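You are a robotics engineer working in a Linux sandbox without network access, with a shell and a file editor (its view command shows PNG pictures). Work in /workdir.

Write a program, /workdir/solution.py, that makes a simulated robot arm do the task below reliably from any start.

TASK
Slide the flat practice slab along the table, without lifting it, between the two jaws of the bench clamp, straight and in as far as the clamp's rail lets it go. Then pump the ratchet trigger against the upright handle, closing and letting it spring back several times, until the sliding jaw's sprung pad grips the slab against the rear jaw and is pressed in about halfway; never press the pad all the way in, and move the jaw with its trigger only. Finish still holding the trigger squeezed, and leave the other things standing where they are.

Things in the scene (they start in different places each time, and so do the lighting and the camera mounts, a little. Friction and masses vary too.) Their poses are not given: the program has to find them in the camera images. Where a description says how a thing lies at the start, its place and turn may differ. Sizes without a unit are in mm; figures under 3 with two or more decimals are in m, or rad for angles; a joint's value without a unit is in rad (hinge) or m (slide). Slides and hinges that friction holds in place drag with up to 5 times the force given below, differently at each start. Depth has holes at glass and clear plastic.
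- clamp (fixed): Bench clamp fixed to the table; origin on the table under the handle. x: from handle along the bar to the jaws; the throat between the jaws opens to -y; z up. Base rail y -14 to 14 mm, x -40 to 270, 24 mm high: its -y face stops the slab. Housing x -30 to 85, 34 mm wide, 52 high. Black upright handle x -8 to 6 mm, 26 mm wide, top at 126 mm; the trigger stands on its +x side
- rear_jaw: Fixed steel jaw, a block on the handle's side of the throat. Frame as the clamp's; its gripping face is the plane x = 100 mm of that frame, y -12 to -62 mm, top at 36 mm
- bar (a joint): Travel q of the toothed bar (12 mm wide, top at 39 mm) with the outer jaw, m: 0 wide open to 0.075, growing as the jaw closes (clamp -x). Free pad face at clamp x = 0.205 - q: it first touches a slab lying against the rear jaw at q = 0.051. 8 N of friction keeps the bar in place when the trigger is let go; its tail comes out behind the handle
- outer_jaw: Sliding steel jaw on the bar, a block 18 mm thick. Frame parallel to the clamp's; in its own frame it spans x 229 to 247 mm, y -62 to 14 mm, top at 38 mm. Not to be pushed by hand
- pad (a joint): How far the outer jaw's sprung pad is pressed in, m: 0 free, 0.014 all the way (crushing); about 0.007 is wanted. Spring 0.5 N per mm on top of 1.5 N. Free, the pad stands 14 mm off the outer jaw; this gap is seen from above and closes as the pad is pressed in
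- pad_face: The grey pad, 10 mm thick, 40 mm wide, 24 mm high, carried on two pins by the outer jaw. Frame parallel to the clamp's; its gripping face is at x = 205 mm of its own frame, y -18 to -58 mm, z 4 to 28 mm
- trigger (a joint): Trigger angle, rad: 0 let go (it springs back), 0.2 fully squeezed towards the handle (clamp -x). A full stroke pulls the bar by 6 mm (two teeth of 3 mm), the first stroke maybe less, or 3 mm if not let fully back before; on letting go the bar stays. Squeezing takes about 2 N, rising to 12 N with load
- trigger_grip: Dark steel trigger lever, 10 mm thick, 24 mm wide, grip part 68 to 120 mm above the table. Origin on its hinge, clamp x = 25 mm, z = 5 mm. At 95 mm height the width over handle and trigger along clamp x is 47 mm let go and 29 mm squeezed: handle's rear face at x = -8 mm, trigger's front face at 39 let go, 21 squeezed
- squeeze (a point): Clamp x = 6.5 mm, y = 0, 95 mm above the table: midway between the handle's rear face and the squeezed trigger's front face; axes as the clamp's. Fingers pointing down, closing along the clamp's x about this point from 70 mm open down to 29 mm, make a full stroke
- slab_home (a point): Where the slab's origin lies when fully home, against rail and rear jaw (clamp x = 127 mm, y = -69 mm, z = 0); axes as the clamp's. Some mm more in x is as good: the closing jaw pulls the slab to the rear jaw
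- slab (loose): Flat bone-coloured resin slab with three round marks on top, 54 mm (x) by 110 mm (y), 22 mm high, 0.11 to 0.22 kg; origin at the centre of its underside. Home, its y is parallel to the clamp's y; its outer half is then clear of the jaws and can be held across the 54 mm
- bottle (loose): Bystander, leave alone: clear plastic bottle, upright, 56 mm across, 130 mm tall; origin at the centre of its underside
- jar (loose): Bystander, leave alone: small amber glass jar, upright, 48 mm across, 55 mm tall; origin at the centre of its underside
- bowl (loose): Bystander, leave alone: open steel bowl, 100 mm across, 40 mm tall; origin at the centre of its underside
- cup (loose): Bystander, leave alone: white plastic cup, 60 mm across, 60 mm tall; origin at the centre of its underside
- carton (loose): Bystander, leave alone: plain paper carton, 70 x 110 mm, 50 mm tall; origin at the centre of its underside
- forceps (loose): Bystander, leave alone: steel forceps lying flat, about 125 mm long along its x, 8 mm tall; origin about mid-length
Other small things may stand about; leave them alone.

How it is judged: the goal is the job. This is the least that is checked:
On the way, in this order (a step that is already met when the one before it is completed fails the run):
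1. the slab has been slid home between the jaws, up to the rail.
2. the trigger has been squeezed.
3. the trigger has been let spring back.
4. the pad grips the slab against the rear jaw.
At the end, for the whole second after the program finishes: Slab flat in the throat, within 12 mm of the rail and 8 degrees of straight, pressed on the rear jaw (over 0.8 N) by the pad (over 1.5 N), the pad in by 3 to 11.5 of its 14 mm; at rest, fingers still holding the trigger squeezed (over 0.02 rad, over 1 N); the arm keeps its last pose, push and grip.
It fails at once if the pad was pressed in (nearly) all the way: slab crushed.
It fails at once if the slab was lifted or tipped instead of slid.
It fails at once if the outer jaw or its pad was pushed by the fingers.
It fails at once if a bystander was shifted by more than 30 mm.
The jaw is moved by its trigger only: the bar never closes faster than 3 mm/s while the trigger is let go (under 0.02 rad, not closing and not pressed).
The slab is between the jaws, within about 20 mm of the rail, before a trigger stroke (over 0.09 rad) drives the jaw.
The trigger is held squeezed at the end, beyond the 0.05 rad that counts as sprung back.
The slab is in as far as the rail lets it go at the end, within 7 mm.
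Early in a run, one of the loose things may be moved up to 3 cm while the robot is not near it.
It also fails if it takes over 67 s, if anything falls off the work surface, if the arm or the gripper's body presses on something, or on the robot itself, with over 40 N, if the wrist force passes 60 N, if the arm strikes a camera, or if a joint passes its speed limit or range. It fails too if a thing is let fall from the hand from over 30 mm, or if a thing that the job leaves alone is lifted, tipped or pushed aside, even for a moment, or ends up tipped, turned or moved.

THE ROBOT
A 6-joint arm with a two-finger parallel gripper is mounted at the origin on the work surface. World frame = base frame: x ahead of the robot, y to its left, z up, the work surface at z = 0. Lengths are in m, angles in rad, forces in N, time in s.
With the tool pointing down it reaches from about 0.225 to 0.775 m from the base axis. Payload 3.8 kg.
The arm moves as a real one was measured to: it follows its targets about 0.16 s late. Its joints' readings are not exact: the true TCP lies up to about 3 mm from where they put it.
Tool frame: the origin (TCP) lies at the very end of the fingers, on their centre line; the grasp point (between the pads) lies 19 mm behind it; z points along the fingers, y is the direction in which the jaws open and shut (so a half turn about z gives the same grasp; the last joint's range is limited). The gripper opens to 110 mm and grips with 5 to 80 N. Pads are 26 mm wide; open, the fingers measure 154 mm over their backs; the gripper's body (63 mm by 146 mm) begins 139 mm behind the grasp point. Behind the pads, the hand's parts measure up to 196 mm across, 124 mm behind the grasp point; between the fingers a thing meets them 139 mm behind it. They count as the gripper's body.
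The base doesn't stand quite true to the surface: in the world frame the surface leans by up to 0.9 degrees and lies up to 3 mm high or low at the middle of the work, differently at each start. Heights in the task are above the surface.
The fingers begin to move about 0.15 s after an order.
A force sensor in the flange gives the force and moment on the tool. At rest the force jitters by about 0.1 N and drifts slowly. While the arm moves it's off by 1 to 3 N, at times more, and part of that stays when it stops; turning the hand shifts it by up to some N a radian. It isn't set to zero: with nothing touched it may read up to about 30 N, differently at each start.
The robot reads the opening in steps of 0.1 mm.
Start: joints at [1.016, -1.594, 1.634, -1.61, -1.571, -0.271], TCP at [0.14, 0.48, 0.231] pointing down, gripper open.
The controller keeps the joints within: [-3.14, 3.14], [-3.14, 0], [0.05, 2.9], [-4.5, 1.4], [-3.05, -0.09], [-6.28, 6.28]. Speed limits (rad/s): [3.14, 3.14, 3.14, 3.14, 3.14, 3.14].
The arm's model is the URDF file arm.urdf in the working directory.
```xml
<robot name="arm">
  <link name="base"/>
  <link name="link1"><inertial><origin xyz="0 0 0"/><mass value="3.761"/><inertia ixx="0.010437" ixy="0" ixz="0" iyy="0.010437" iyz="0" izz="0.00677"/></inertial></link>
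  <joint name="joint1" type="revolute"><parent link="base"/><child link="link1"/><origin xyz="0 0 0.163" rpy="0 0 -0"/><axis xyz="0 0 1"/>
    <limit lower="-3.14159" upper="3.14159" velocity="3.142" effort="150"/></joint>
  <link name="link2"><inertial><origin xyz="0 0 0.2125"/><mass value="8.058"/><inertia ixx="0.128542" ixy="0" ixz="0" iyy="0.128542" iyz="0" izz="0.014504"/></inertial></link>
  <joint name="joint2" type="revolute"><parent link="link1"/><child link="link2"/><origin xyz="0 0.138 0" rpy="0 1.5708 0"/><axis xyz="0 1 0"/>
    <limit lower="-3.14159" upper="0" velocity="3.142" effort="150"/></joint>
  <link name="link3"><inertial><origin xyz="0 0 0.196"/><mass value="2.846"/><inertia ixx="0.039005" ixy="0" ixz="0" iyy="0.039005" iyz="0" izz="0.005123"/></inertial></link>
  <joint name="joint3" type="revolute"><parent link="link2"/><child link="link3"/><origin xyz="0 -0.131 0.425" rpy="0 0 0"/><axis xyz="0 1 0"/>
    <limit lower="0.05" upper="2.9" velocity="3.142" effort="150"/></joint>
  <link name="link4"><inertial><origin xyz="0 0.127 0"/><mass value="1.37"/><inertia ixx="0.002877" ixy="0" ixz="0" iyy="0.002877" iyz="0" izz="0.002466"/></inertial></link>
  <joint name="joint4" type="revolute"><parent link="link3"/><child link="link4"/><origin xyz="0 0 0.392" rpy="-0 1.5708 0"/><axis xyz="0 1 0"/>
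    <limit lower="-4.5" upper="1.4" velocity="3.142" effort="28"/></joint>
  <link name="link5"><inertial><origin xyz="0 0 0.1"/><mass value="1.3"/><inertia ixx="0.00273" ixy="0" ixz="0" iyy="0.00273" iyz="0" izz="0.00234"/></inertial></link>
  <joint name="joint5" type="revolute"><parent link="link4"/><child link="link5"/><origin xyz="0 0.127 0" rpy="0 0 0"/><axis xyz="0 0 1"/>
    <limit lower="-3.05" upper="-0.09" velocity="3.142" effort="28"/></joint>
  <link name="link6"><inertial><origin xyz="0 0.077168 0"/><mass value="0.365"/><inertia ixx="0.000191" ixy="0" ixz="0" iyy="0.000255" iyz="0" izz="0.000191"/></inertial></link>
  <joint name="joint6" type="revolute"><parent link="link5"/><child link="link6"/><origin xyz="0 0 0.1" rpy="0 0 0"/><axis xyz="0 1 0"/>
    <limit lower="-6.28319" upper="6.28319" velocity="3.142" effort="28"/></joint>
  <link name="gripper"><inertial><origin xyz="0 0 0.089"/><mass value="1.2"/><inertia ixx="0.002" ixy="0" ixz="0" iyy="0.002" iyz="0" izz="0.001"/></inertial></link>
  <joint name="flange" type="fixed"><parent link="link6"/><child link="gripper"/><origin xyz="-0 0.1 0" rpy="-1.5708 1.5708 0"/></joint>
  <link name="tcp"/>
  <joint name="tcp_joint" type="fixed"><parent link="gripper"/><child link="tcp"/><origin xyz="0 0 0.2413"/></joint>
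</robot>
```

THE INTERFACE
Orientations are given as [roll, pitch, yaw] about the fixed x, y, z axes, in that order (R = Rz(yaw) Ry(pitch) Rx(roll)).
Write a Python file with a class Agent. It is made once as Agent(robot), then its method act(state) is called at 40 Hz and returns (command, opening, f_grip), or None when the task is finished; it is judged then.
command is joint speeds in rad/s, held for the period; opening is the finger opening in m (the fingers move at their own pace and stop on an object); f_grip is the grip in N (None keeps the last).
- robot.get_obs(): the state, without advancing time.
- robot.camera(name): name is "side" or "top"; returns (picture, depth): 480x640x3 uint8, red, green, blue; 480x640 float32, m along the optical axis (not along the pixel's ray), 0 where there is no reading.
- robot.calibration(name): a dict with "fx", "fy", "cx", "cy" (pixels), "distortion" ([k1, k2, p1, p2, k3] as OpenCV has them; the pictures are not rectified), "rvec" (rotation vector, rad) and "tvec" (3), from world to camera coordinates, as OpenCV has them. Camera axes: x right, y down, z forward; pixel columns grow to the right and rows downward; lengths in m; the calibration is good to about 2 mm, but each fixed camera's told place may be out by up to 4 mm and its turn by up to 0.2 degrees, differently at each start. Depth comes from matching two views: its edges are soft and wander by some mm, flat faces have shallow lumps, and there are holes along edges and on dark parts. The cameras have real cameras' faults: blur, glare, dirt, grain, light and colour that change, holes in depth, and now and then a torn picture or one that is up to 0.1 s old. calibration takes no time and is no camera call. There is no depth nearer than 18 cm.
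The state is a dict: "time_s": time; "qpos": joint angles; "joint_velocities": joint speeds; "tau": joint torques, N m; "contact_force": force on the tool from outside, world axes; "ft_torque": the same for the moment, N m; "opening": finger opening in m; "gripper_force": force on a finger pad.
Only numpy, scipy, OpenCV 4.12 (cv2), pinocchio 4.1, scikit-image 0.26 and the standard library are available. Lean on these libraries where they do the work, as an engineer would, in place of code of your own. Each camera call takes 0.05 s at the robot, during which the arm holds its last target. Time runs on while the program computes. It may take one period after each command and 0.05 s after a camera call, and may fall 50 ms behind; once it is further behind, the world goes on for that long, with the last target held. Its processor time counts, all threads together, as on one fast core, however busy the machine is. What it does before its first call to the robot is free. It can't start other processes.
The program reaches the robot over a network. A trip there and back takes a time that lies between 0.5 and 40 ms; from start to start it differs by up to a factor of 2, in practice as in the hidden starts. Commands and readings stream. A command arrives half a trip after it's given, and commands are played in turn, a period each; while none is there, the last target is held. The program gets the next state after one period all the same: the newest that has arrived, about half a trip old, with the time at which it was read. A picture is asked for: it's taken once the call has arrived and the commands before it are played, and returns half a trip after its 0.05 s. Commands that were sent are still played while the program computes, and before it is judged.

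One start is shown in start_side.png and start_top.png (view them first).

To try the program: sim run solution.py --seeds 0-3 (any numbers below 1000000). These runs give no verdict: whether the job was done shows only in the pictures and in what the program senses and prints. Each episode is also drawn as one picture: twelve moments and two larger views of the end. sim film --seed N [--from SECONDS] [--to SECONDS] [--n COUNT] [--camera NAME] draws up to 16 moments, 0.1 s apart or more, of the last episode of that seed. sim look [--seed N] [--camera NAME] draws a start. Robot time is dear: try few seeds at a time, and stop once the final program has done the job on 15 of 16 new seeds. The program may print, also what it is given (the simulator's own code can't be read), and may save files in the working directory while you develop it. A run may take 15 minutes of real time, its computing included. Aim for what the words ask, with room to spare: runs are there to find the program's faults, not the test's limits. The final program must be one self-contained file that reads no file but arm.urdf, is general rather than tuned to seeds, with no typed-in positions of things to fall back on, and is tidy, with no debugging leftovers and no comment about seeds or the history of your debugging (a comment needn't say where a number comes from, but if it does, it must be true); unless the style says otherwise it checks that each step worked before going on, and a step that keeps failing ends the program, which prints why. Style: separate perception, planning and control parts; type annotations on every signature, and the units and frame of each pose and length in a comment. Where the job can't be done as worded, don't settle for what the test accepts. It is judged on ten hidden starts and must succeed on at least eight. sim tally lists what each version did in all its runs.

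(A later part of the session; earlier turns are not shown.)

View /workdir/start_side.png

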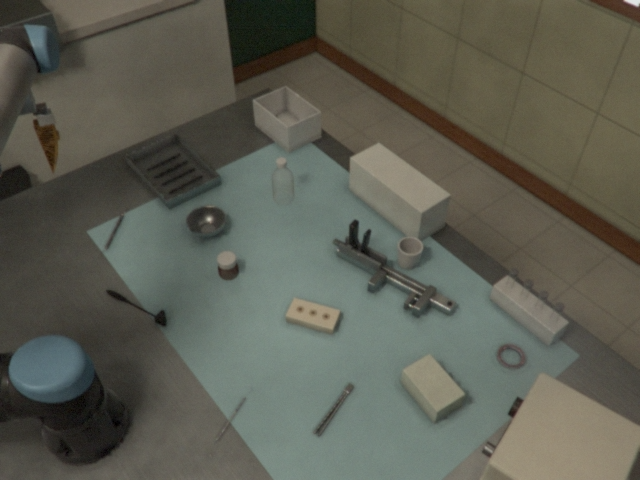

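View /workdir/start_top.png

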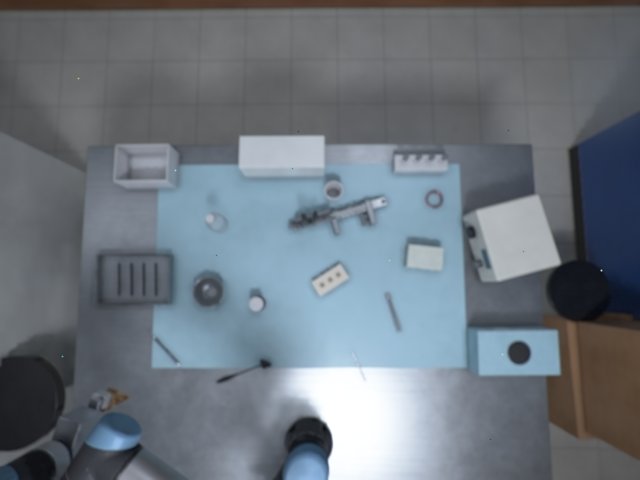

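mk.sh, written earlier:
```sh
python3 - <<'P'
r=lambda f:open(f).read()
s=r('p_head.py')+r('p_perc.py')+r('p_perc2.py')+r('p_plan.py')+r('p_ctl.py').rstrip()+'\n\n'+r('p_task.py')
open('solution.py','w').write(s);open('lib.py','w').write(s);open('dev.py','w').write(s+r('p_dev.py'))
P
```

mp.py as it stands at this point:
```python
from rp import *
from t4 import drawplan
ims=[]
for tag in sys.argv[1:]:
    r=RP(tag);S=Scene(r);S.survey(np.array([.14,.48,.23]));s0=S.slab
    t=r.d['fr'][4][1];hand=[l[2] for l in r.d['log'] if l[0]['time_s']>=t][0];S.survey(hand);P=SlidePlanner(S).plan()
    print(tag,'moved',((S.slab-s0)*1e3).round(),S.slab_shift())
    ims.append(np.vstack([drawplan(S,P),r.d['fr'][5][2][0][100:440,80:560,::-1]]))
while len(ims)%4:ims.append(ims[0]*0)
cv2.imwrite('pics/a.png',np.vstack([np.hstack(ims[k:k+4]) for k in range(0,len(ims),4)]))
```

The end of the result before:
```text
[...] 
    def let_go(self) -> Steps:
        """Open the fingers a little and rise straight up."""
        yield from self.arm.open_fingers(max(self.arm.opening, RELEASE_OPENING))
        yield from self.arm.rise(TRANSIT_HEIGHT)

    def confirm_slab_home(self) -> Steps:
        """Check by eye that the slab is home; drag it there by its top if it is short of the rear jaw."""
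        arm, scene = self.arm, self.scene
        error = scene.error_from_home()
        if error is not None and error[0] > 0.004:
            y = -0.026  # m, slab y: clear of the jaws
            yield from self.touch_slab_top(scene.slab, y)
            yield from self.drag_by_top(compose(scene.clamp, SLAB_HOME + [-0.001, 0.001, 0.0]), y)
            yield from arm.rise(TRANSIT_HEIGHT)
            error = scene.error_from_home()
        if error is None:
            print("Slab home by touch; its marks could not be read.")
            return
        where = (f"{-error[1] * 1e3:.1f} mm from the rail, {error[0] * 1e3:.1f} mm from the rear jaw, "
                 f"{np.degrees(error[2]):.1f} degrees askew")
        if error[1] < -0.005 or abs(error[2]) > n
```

```bash
cd /workdir; md5sum solution.py; sim run solution.py --seeds 100-103; sim look --seed 100 --camera side; sim film --seed 100 --from 30 --to 60 --n 2 --camera side; python3 -c "
import cv2,glob
for f in glob.glob('pics/*100*'):print(f,cv2.imread(f).shape)"
```

```text
e9e04b9afb2779709a18b10dac2ab8f7  solution.py
seed 100: ran (36.08 s, 1.03 s of it while the program computed)
  peaks (forces smoothed over 0.04 s; joint_speed as a share of its limit): {'wrist_N': 17.78, 'joint_speed': 0.38}
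  printed:
    Slab home: -0.2 mm from the rail, -0.6 mm from the rear jaw, 0.2 degrees askew.
    Clamped: by count the pad is 6.1 mm in; its spring added 0.62 N to the last full stroke.
seed 101: ran (34.56 s, 1.11 s of it while the program computed)
  peaks (forces smoothed over 0.04 s; joint_speed as a share of its limit): {'wrist_N': 16.79, 'joint_speed': 0.39}
  printed:
    Slab home: -0.8 mm from the rail, -0.3 mm from the rear jaw, -0.0 degrees askew.
    Clamped: by count the pad is 5.0 mm in; its spring added 0.59 N to the last full stroke.
seed 102: ran (33.71 s, 1.05 s of it while the program computed)
  peaks (forces smoothed over 0.04 s; joint_speed as a share of its limit): {'wrist_N': 16.43, 'joint_speed': 0.45}
  printed:
    Slab home: -0.8 mm from the rail, -1.2 mm from the rear jaw, -0.2 degrees askew.
    Clamped: by count the pad is 5.6 mm in; its spring added 0.63 N to the last full stroke.
seed 103: ran (38.36 s, 1.12 s of it while the program computed)
  peaks (forces smoothed over 0.04 s; joint_speed as a share of its limit): {'wrist_N': 16.15, 'joint_speed': 0.46}
  printed:
    Slab home: -1.4 mm from the rail, -0.0 mm from the rear jaw, -1.1 degrees askew.
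    Clamped: by count the pad is 5.2 mm in; its spring added 0.62 N to the last full stroke.
seed 100 drawn, picture: /workdir/pics/film_44_100.png
seed 101 drawn, picture: /workdir/pics/film_44_101.png
seed 102 drawn, picture: /workdir/pics/film_44_102.png
seed 103 drawn, picture: /workdir/pics/film_44_103.png
4 run
picture: /workdir/pics/look_1.png
picture: /workdir/pics/part_1_100.png
pics/film_44_100.png (1125, 1200, 3)
pics/part_1_100.png (450, 1200, 3)
```

View /workdir/pics/film_44_103.png

```bash
cd /workdir; sim run solution.py --seeds 104-109
```

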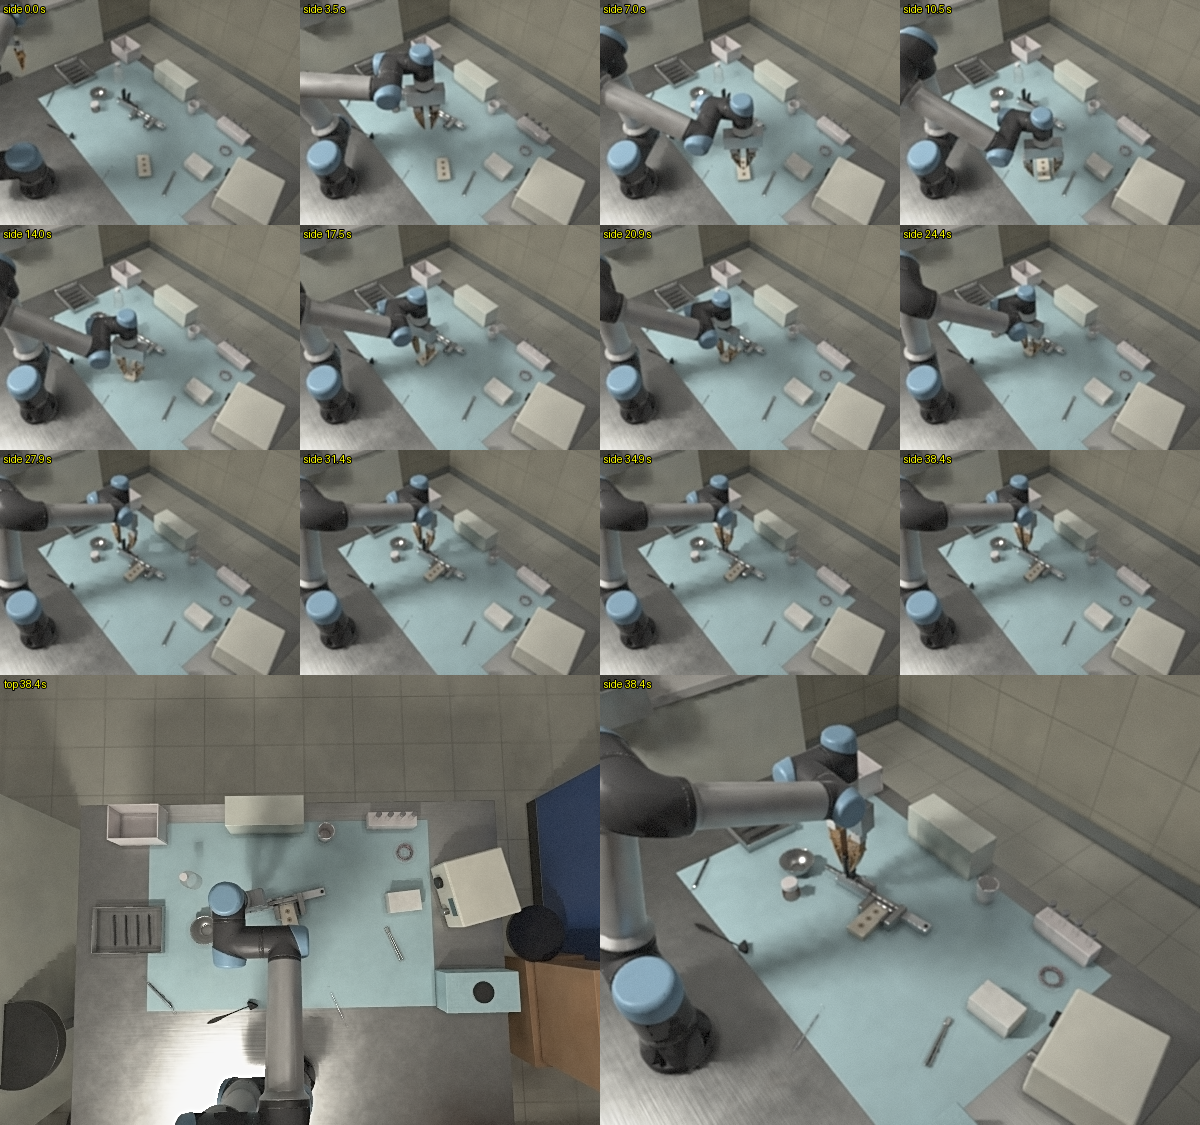

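```text
seed 104: ran (36.36 s, 1.08 s of it while the program computed)
  peaks (forces smoothed over 0.04 s; joint_speed as a share of its limit): {'wrist_N': 17.59, 'joint_speed': 0.35}
  printed:
    Slab home: -0.6 mm from the rail, -1.5 mm from the rear jaw, -1.1 degrees askew.
    Clamped: by count the pad is 5.6 mm in; its spring added 0.64 N to the last full stroke.
seed 105: ran (36.68 s, 1.11 s of it while the program computed)
  peaks (forces smoothed over 0.04 s; joint_speed as a share of its limit): {'wrist_N': 15.92, 'joint_speed': 0.38}
  printed:
    Slab home: -1.3 mm from the rail, 2.9 mm from the rear jaw, -0.3 degrees askew.
    Clamped: by count the pad is 6.8 mm in; its spring added 0.65 N to the last full stroke.
seed 106: ran (42.43 s, 1.07 s of it while the program computed)
  peaks (forces smoothed over 0.04 s; joint_speed as a share of its limit): {'wrist_N': 15.57, 'joint_speed': 0.47}
  printed:
    Slab home: -1.4 mm from the rail, -0.1 mm from the rear jaw, -0.2 degrees askew.
    Clamped: by count the pad is 6.4 mm in; its spring added 0.64 N to the last full stroke.
seed 107: ran (45.25 s, 1.18 s of it while the program computed)
  peaks (forces smoothed over 0.04 s; joint_speed as a share of its limit): {'wrist_N': 17.1, 'joint_speed': 0.41}
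  printed:
    Slab home: -1.7 mm from the rail, -1.3 mm from the rear jaw, -0.9 degrees askew.
    Clamped: by count the pad is 6.1 mm in; its spring added 0.59 N to the last full stroke.
seed 108: ran (36.66 s, 1.02 s of it while the program computed)
  peaks (forces smoothed over 0.04 s; joint_speed as a share of its limit): {'wrist_N': 17.14, 'joint_speed': 0.33}
  printed:
    Slab home: -2.2 mm from the rail, -0.2 mm from the rear jaw, -0.4 degrees askew.
    Clamped: by count the pad is 6.9 mm in; its spring added 0.61 N to the last full stroke.
seed 109: ran (36.74 s, 1.01 s of it while the program computed)
  peaks (forces smoothed over 0.04 s; joint_speed as a share of its limit): {'wrist_N': 16.82, 'joint_speed': 0.31}
  printed:
    Slab home: -0.4 mm from the rail, -1.4 mm from the rear jaw, -1.1 degrees askew.
    Clamped: by count the pad is 5.8 mm in; its spring added 0.60 N to the last full stroke.
seed 104 drawn, picture: /workdir/pics/film_50_104.png
seed 105 drawn, picture: /workdir/pics/film_50_105.png
seed 106 drawn, picture: /workdir/pics/film_50_106.png
seed 107 drawn, picture: /workdir/pics/film_50_107.png
seed 108 drawn, picture: /workdir/pics/film_50_108.png
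seed 109 drawn, picture: /workdir/pics/film_50_109.png
6 run
```

```bash
cd /workdir; sim run solution.py --seeds 110-115 | grep -v drawn
python3 - <<'E'
import cv2,glob,subprocess,numpy as np
ims=[]
def n(im):
    g=np.log(cv2.GaussianBlur(im[...,2].astype('f4'),(0,0),.9)+8);return np.clip(140+260*(g-cv2.GaussianBlur(g,(0,0),9)),0,255).astype('u1')
for s in range(100,116):
    f=subprocess.run(['sim','look','--seed',str(s),'--camera','side'],capture_output=True,text=True).stdout.split()[-1]
    a=n(cv2.resize(cv2.imread(f),(600,450),interpolation=cv2.INTER_AREA));b=n(cv2.imread(glob.glob(f'pics/film_*_{s}.png')[0])[675:,600:])
    im=cv2.resize(np.dstack([b,b,a])[120:420,110:500],None,fx=1.25,fy=1.25);cv2.putText(im,str(s),(5,365),0,.7,(0,255,255),2);ims.append(im)
cv2.imwrite('pics/a.png',np.vstack([np.hstack(ims[k:k+4]) for k in range(0,16,4)]))
E
```

View /workdir/pics/a.png

```text
seed 110: ran (38.98 s, 1.02 s of it while the program computed)
  peaks (forces smoothed over 0.04 s; joint_speed as a share of its limit): {'wrist_N': 17.7, 'joint_speed': 0.41}
  printed:
    Slab home: -2.3 mm from the rail, -1.3 mm from the rear jaw, -0.4 degrees askew.
    Clamped: by count the pad is 5.7 mm in; its spring added 0.63 N to the last full stroke.
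seed 111: ran (40.38 s, 1.23 s of it while the program computed)
  peaks (forces smoothed over 0.04 s; joint_speed as a share of its limit): {'wrist_N': 15.28, 'joint_speed': 0.47}
  printed:
    Slab home: 0.2 mm from the rail, -0.7 mm from the rear jaw, -0.1 degrees askew.
    Clamped: by count the pad is 4.7 mm in; its spring added 0.61 N to the last full stroke.
seed 112: ran (35.24 s, 1.1 s of it while the program computed)
  peaks (forces smoothed over 0.04 s; joint_speed as a share of its limit): {'wrist_N': 15.92, 'joint_speed': 0.36}
  printed:
    Slab home: 0.0 mm from the rail, -0.6 mm from the rear jaw, -1.1 degrees askew.
    Clamped: by count the pad is 6.2 mm in; its spring added 0.59 N to the last full stroke.
seed 113: ran (42.18 s, 1.3 s of it while the program computed)
  peaks (forces smoothed over 0.04 s; joint_speed as a share of its limit): {'wrist_N': 13.95, 'joint_speed': 0.27}
  printed:
    Slab home: 0.9 mm from the rail, -0.3 mm from the rear jaw, -1.0 degrees askew.
    Clamped: by count the pad is 6.1 mm in; its spring added 0.61 N to the last full stroke.
seed 114: ran (38.08 s, 1.68 s of it while the program computed)
  peaks (forces smoothed over 0.04 s; joint_speed as a share of its limit): {'wrist_N': 17.38, 'joint_speed': 0.38}
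  printed:
    Slab home: -0.6 mm from the rail, 0.6 mm from the rear jaw, 0.1 degrees askew.
    Clamped: by count the pad is 6.6 mm in; its spring added 0.59 N to the last full stroke.
seed 115: ran (43.84 s, 1.1 s of it while the program computed)
  peaks (forces smoothed over 0.04 s; joint_speed as a share of its limit): {'wrist_N': 14.24, 'joint_speed': 0.41}
  printed:
    Slab home: -0.3 mm from the rail, 0.0 mm from the rear jaw, -0.4 degrees askew.
    Clamped: by count the pad is 5.8 mm in; its spring added 0.58 N to the last full stroke.
6 run
```

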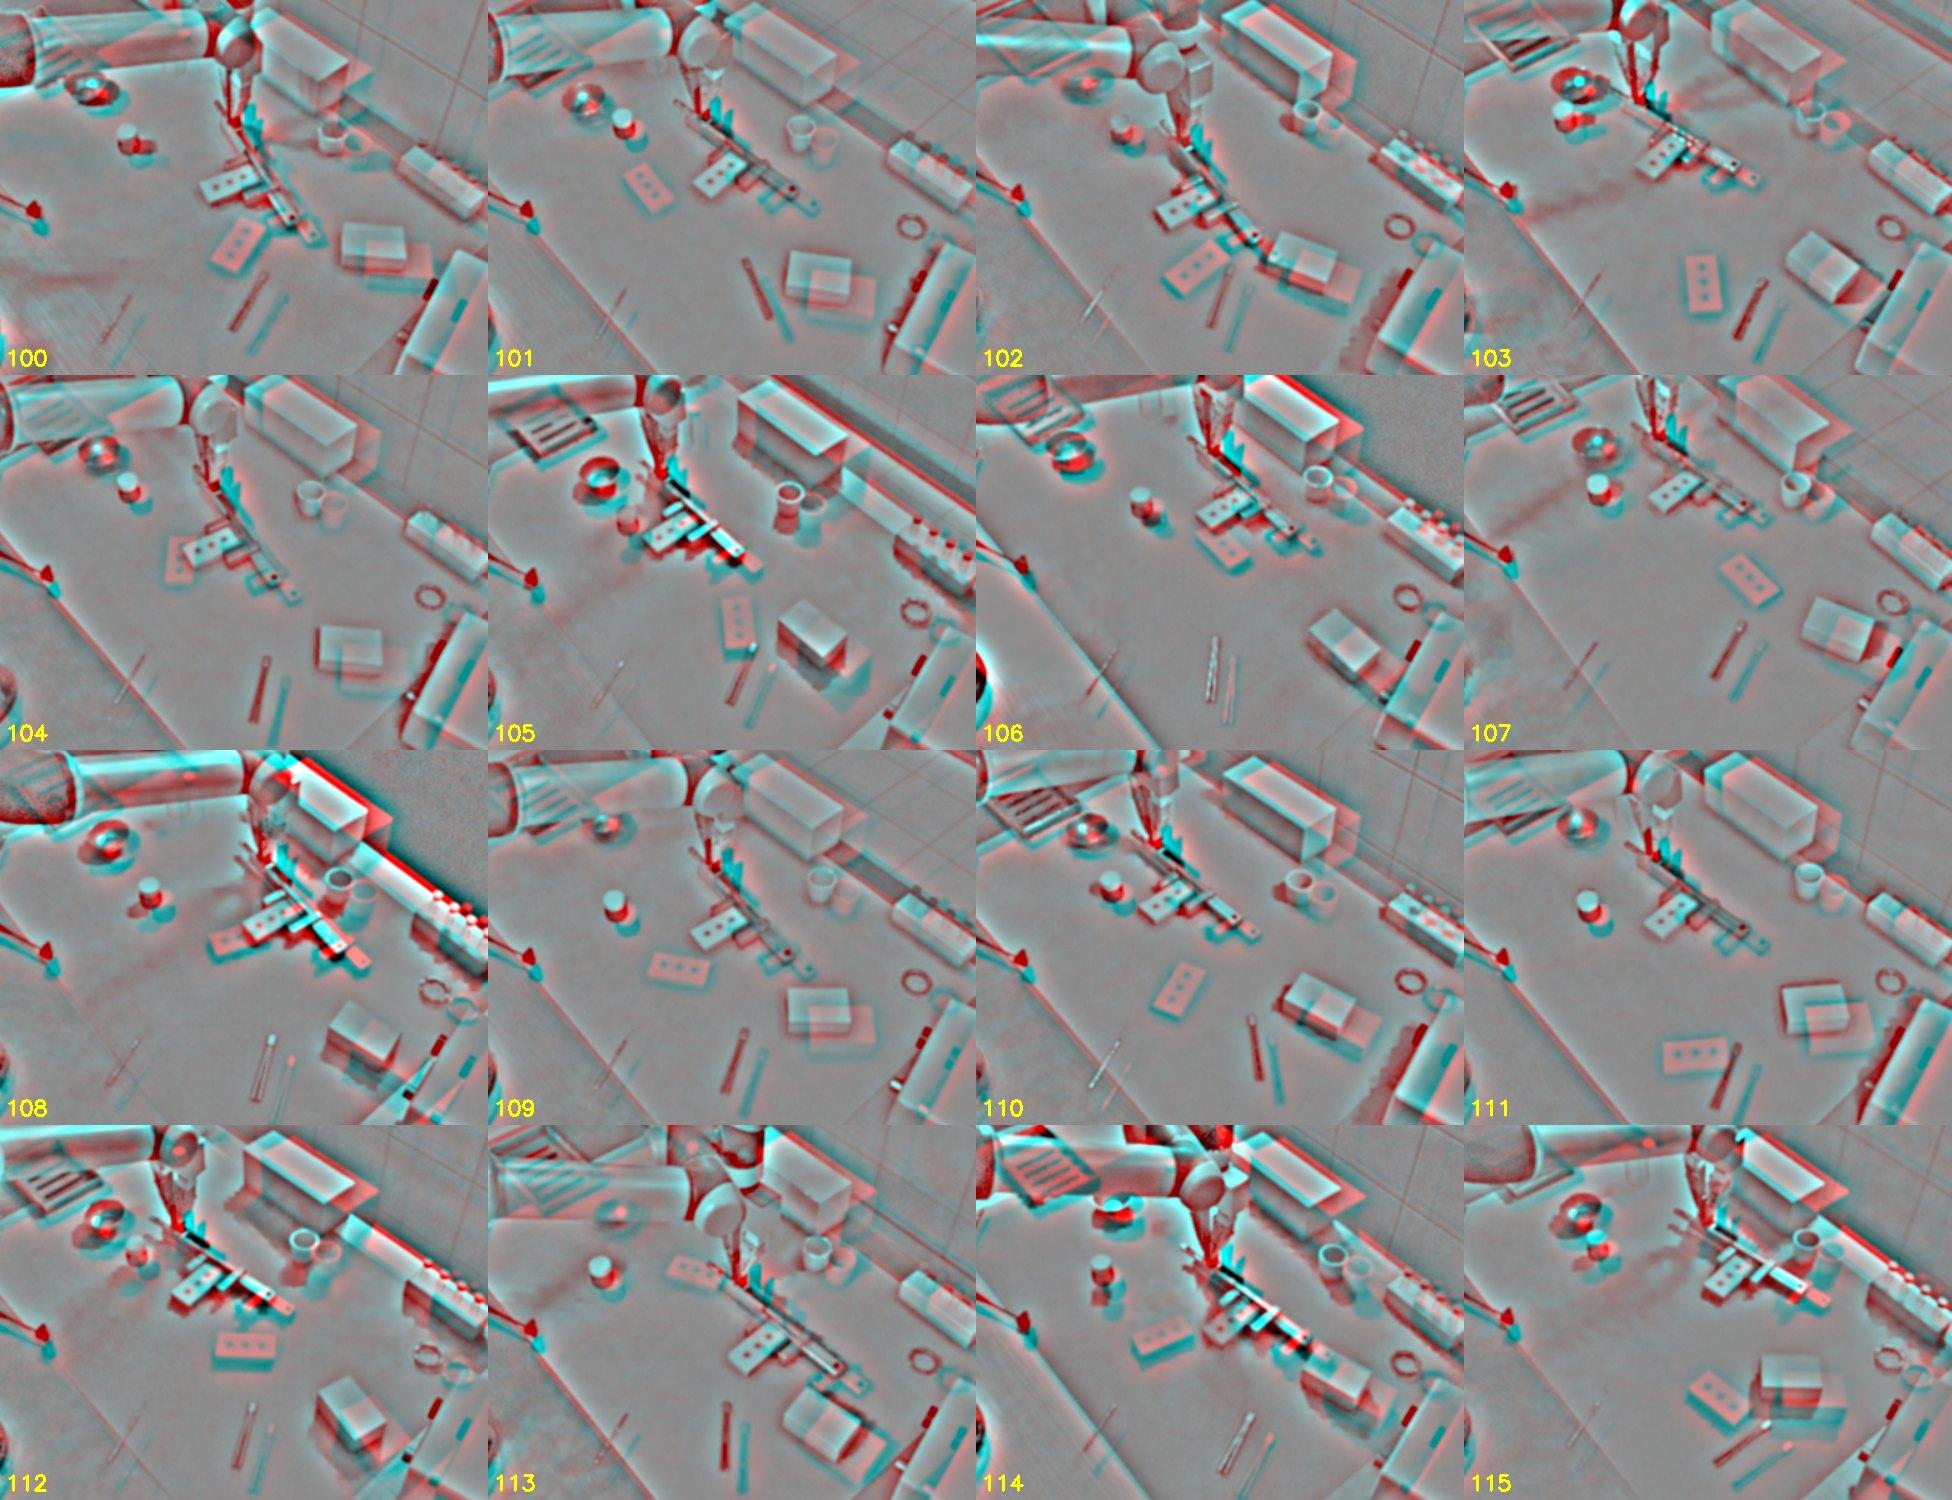

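```bash
cd /workdir; python3 - <<'E'
import cv2,subprocess,numpy as np
ims=[]
def n(im):
    g=np.log(cv2.GaussianBlur(im[...,2].astype('f4'),(0,0),.9)+8);return np.clip(140+260*(g-cv2.GaussianBlur(g,(0,0),9)),0,255).astype('u1')
for s in range(100,116):
    f=subprocess.run(['sim','film','--seed',str(s),'--from','0','--to','67','--n','2','--camera','side'],capture_output=True,text=True).stdout.split()[-1]
    F=cv2.imread(f);a,b=n(F[:,:600]),n(F[:,600:])
    im=cv2.resize(np.dstack([b,b,a])[110:410,110:500],None,fx=1.25,fy=1.25);cv2.putText(im,str(s),(5,365),0,.7,(0,255,255),2);ims.append(im)
cv2.imwrite('pics/a.png',np.vstack([np.hstack(ims[k:k+4]) for k in range(0,16,4)]))
E
md5sum solution.py; sim tally | tail -20; grep -niE "seed|debug|pickle|open\(" solution.py
python3 - <<'E'
import ast,re
s=open('/workdir/solution.py').read();t=ast.parse(s)
for f in ast.walk(t):
    if isinstance(f,ast.FunctionDef):
        if f.returns is None or any(a.annotation is None and a.arg!='self' for a in f.args.args):print('unannotated',f.name)
        if len(re.findall(r'\b'+f.name+r'\b',s))<2:print('unused',f.name)
for c in set(re.findall(r'\b[A-Z][A-Z_]{3,}\b',s)):
    if len(re.findall(r'\b'+c+r'\b',s))<2 and 'cv2.'+c not in s:print('unused',c)
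E
```

View /workdir/pics/a.png

```text
e9e04b9afb2779709a18b10dac2ab8f7  solution.py
versions 1-1: 16 runs
version 2, probe.py: 1 runs, on seeds 2; peak wrist force 11 N, highest fall 0 mm, largest shift of a thing to be left alone 0 mm
version 3, dev.py: 1 runs, on seeds 0; peak wrist force 1 N, highest fall 0 mm, largest shift of a thing to be left alone 0 mm
version 4, dev.py: 1 runs, on seeds 0; peak wrist force 16 N, highest fall 0 mm, largest shift of a thing to be left alone 0 mm
version 5, dev.py: 1 runs, on seeds 0; peak wrist force 16 N, highest fall 0 mm, largest shift of a thing to be left alone 0 mm
version 6, dev.py: 4 runs, on seeds 3-6; peak wrist force 17 N, highest fall 0 mm, largest shift of a thing to be left alone 0 mm
version 7, dev.py: 7 runs, on seeds 5,7-12; peak wrist force 10 N, highest fall 0 mm, largest shift of a thing to be left alone 0 mm
version 8, dev.py: 1 runs, on seeds 8; peak wrist force 18 N, highest fall 0 mm, largest shift of a thing to be left alone 0 mm
version 9, dev.py: 1 runs, on seeds 8; peak wrist force 18 N, highest fall 0 mm, largest shift of a thing to be left alone 0 mm
version 10, dev.py: 1 runs, on seeds 9; peak wrist force 15 N, highest fall 0 mm, largest shift of a thing to be left alone 0 mm
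version 11, dev.py: 5 runs, on seeds 5-7,11-12; peak wrist force 18 N, highest fall 0 mm, largest shift of a thing to be left alone 0 mm
version 12, dev.py: 1 runs, on seeds 6; peak wrist force 16 N, highest fall 0 mm, largest shift of a thing to be left alone 0 mm
version 13, solution.py as it stands: 16 runs, on seeds 100-115; peak wrist force 18 N, highest fall 0 mm, largest shift of a thing to be left alone 0 mm
unused act
```

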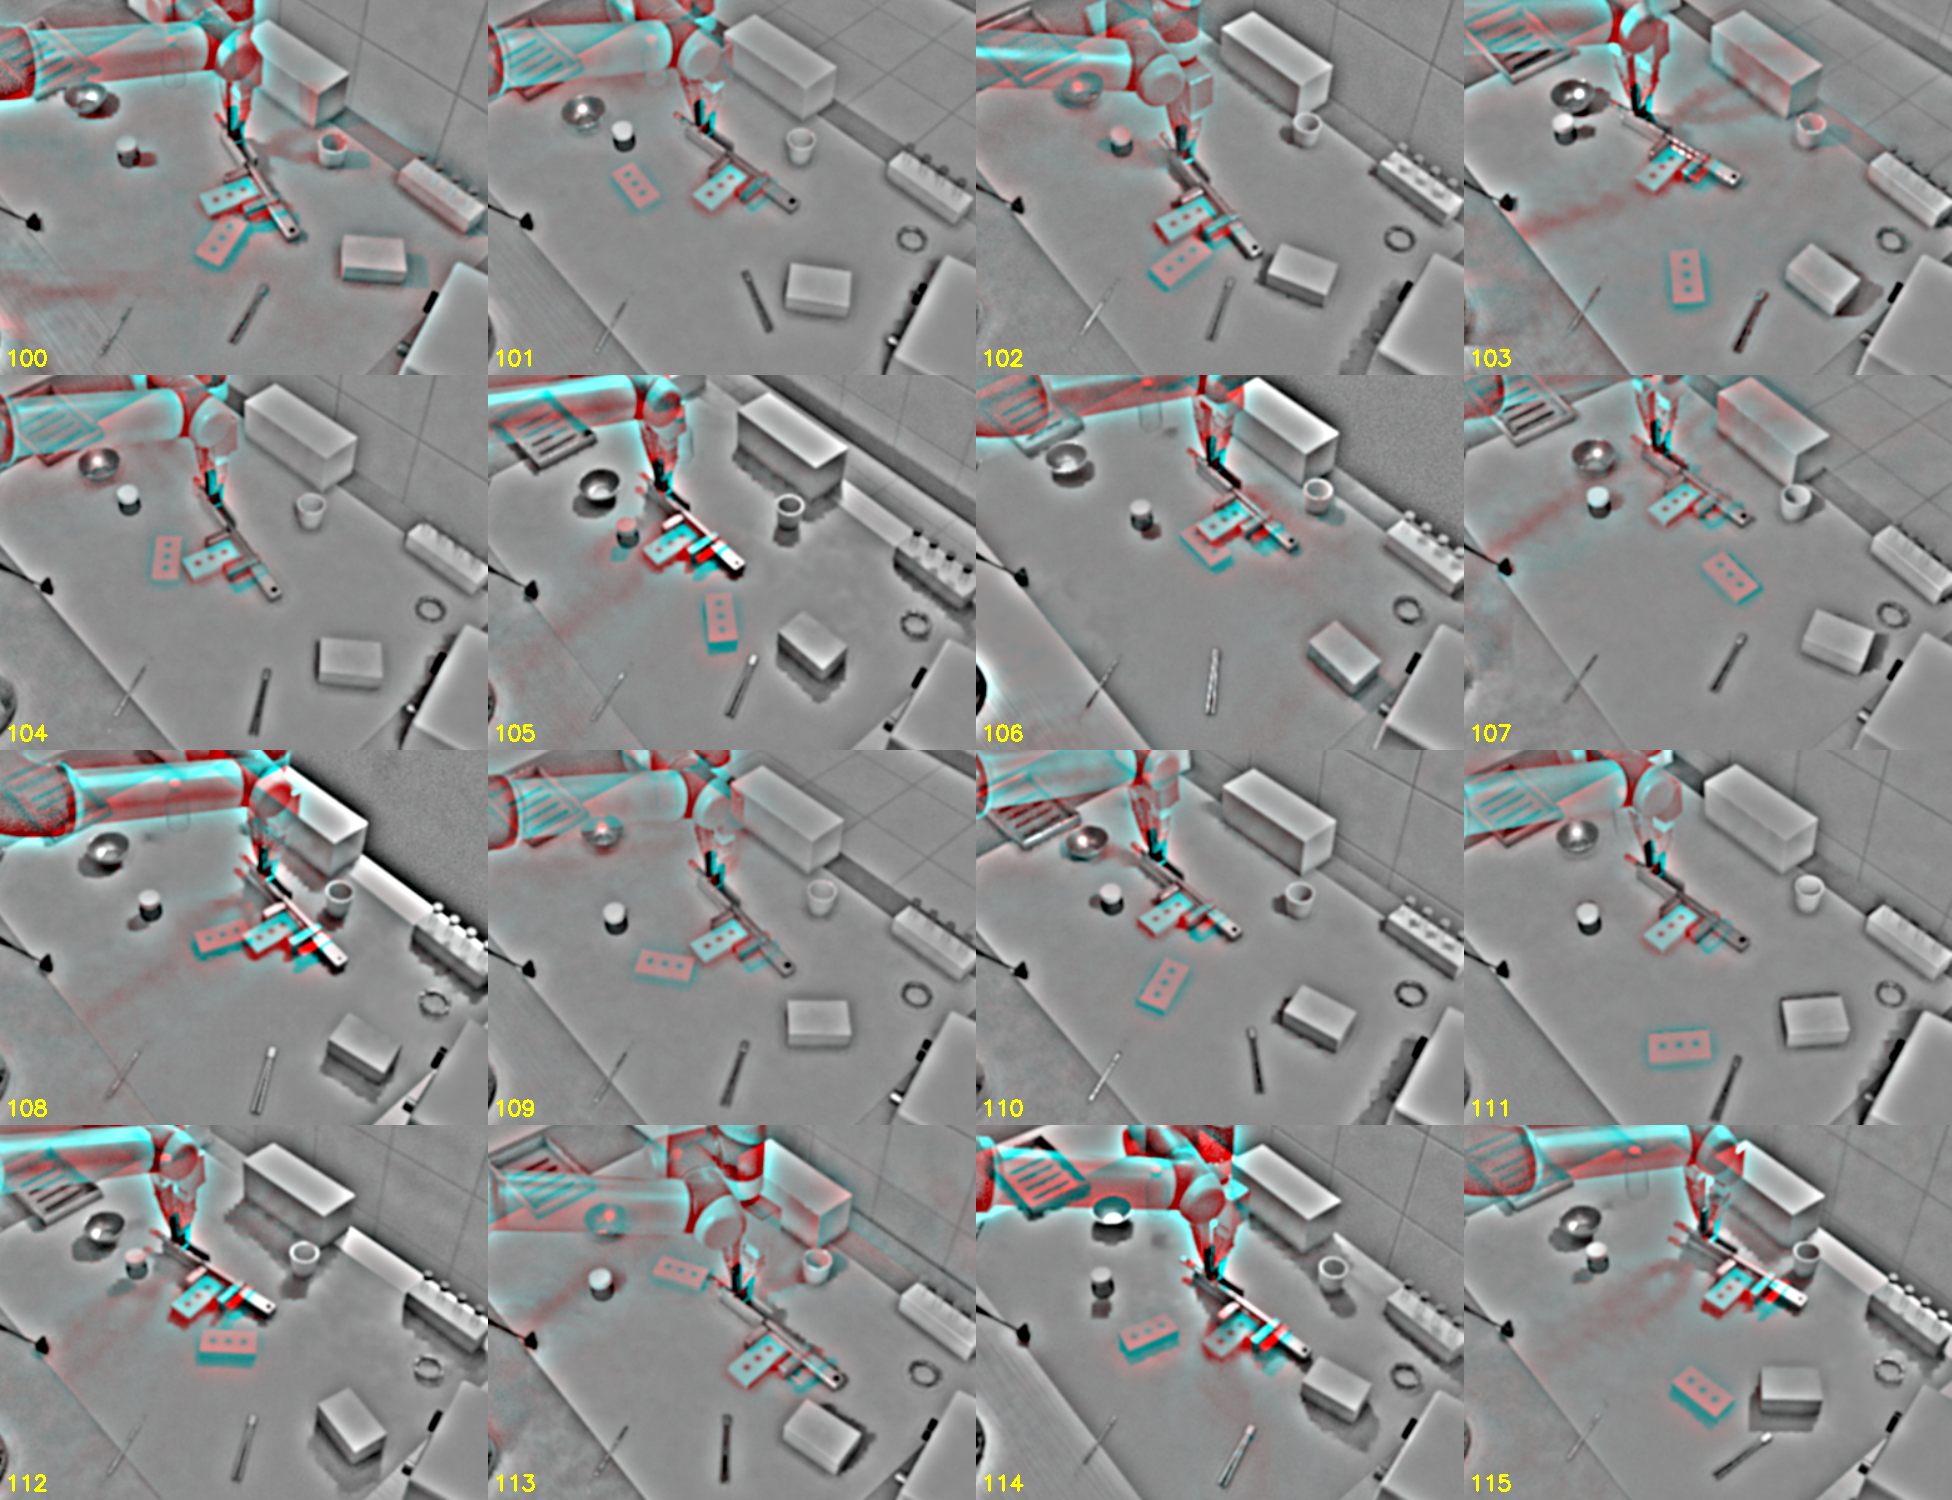

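```bash
cd /workdir; mkdir -p scratch; mv grab.py mont.py hm.py p_*.py lib.py t[1-4].py probe.py probe.pkl dev.py show.py rp.py ed.py st.py mp.py mk.sh data logs scratch/; md5sum solution.py; ls
```

```text
e9e04b9afb2779709a18b10dac2ab8f7  solution.py
arm.urdf
pics
scratch
solution.py
start_side.png
start_top.png
```

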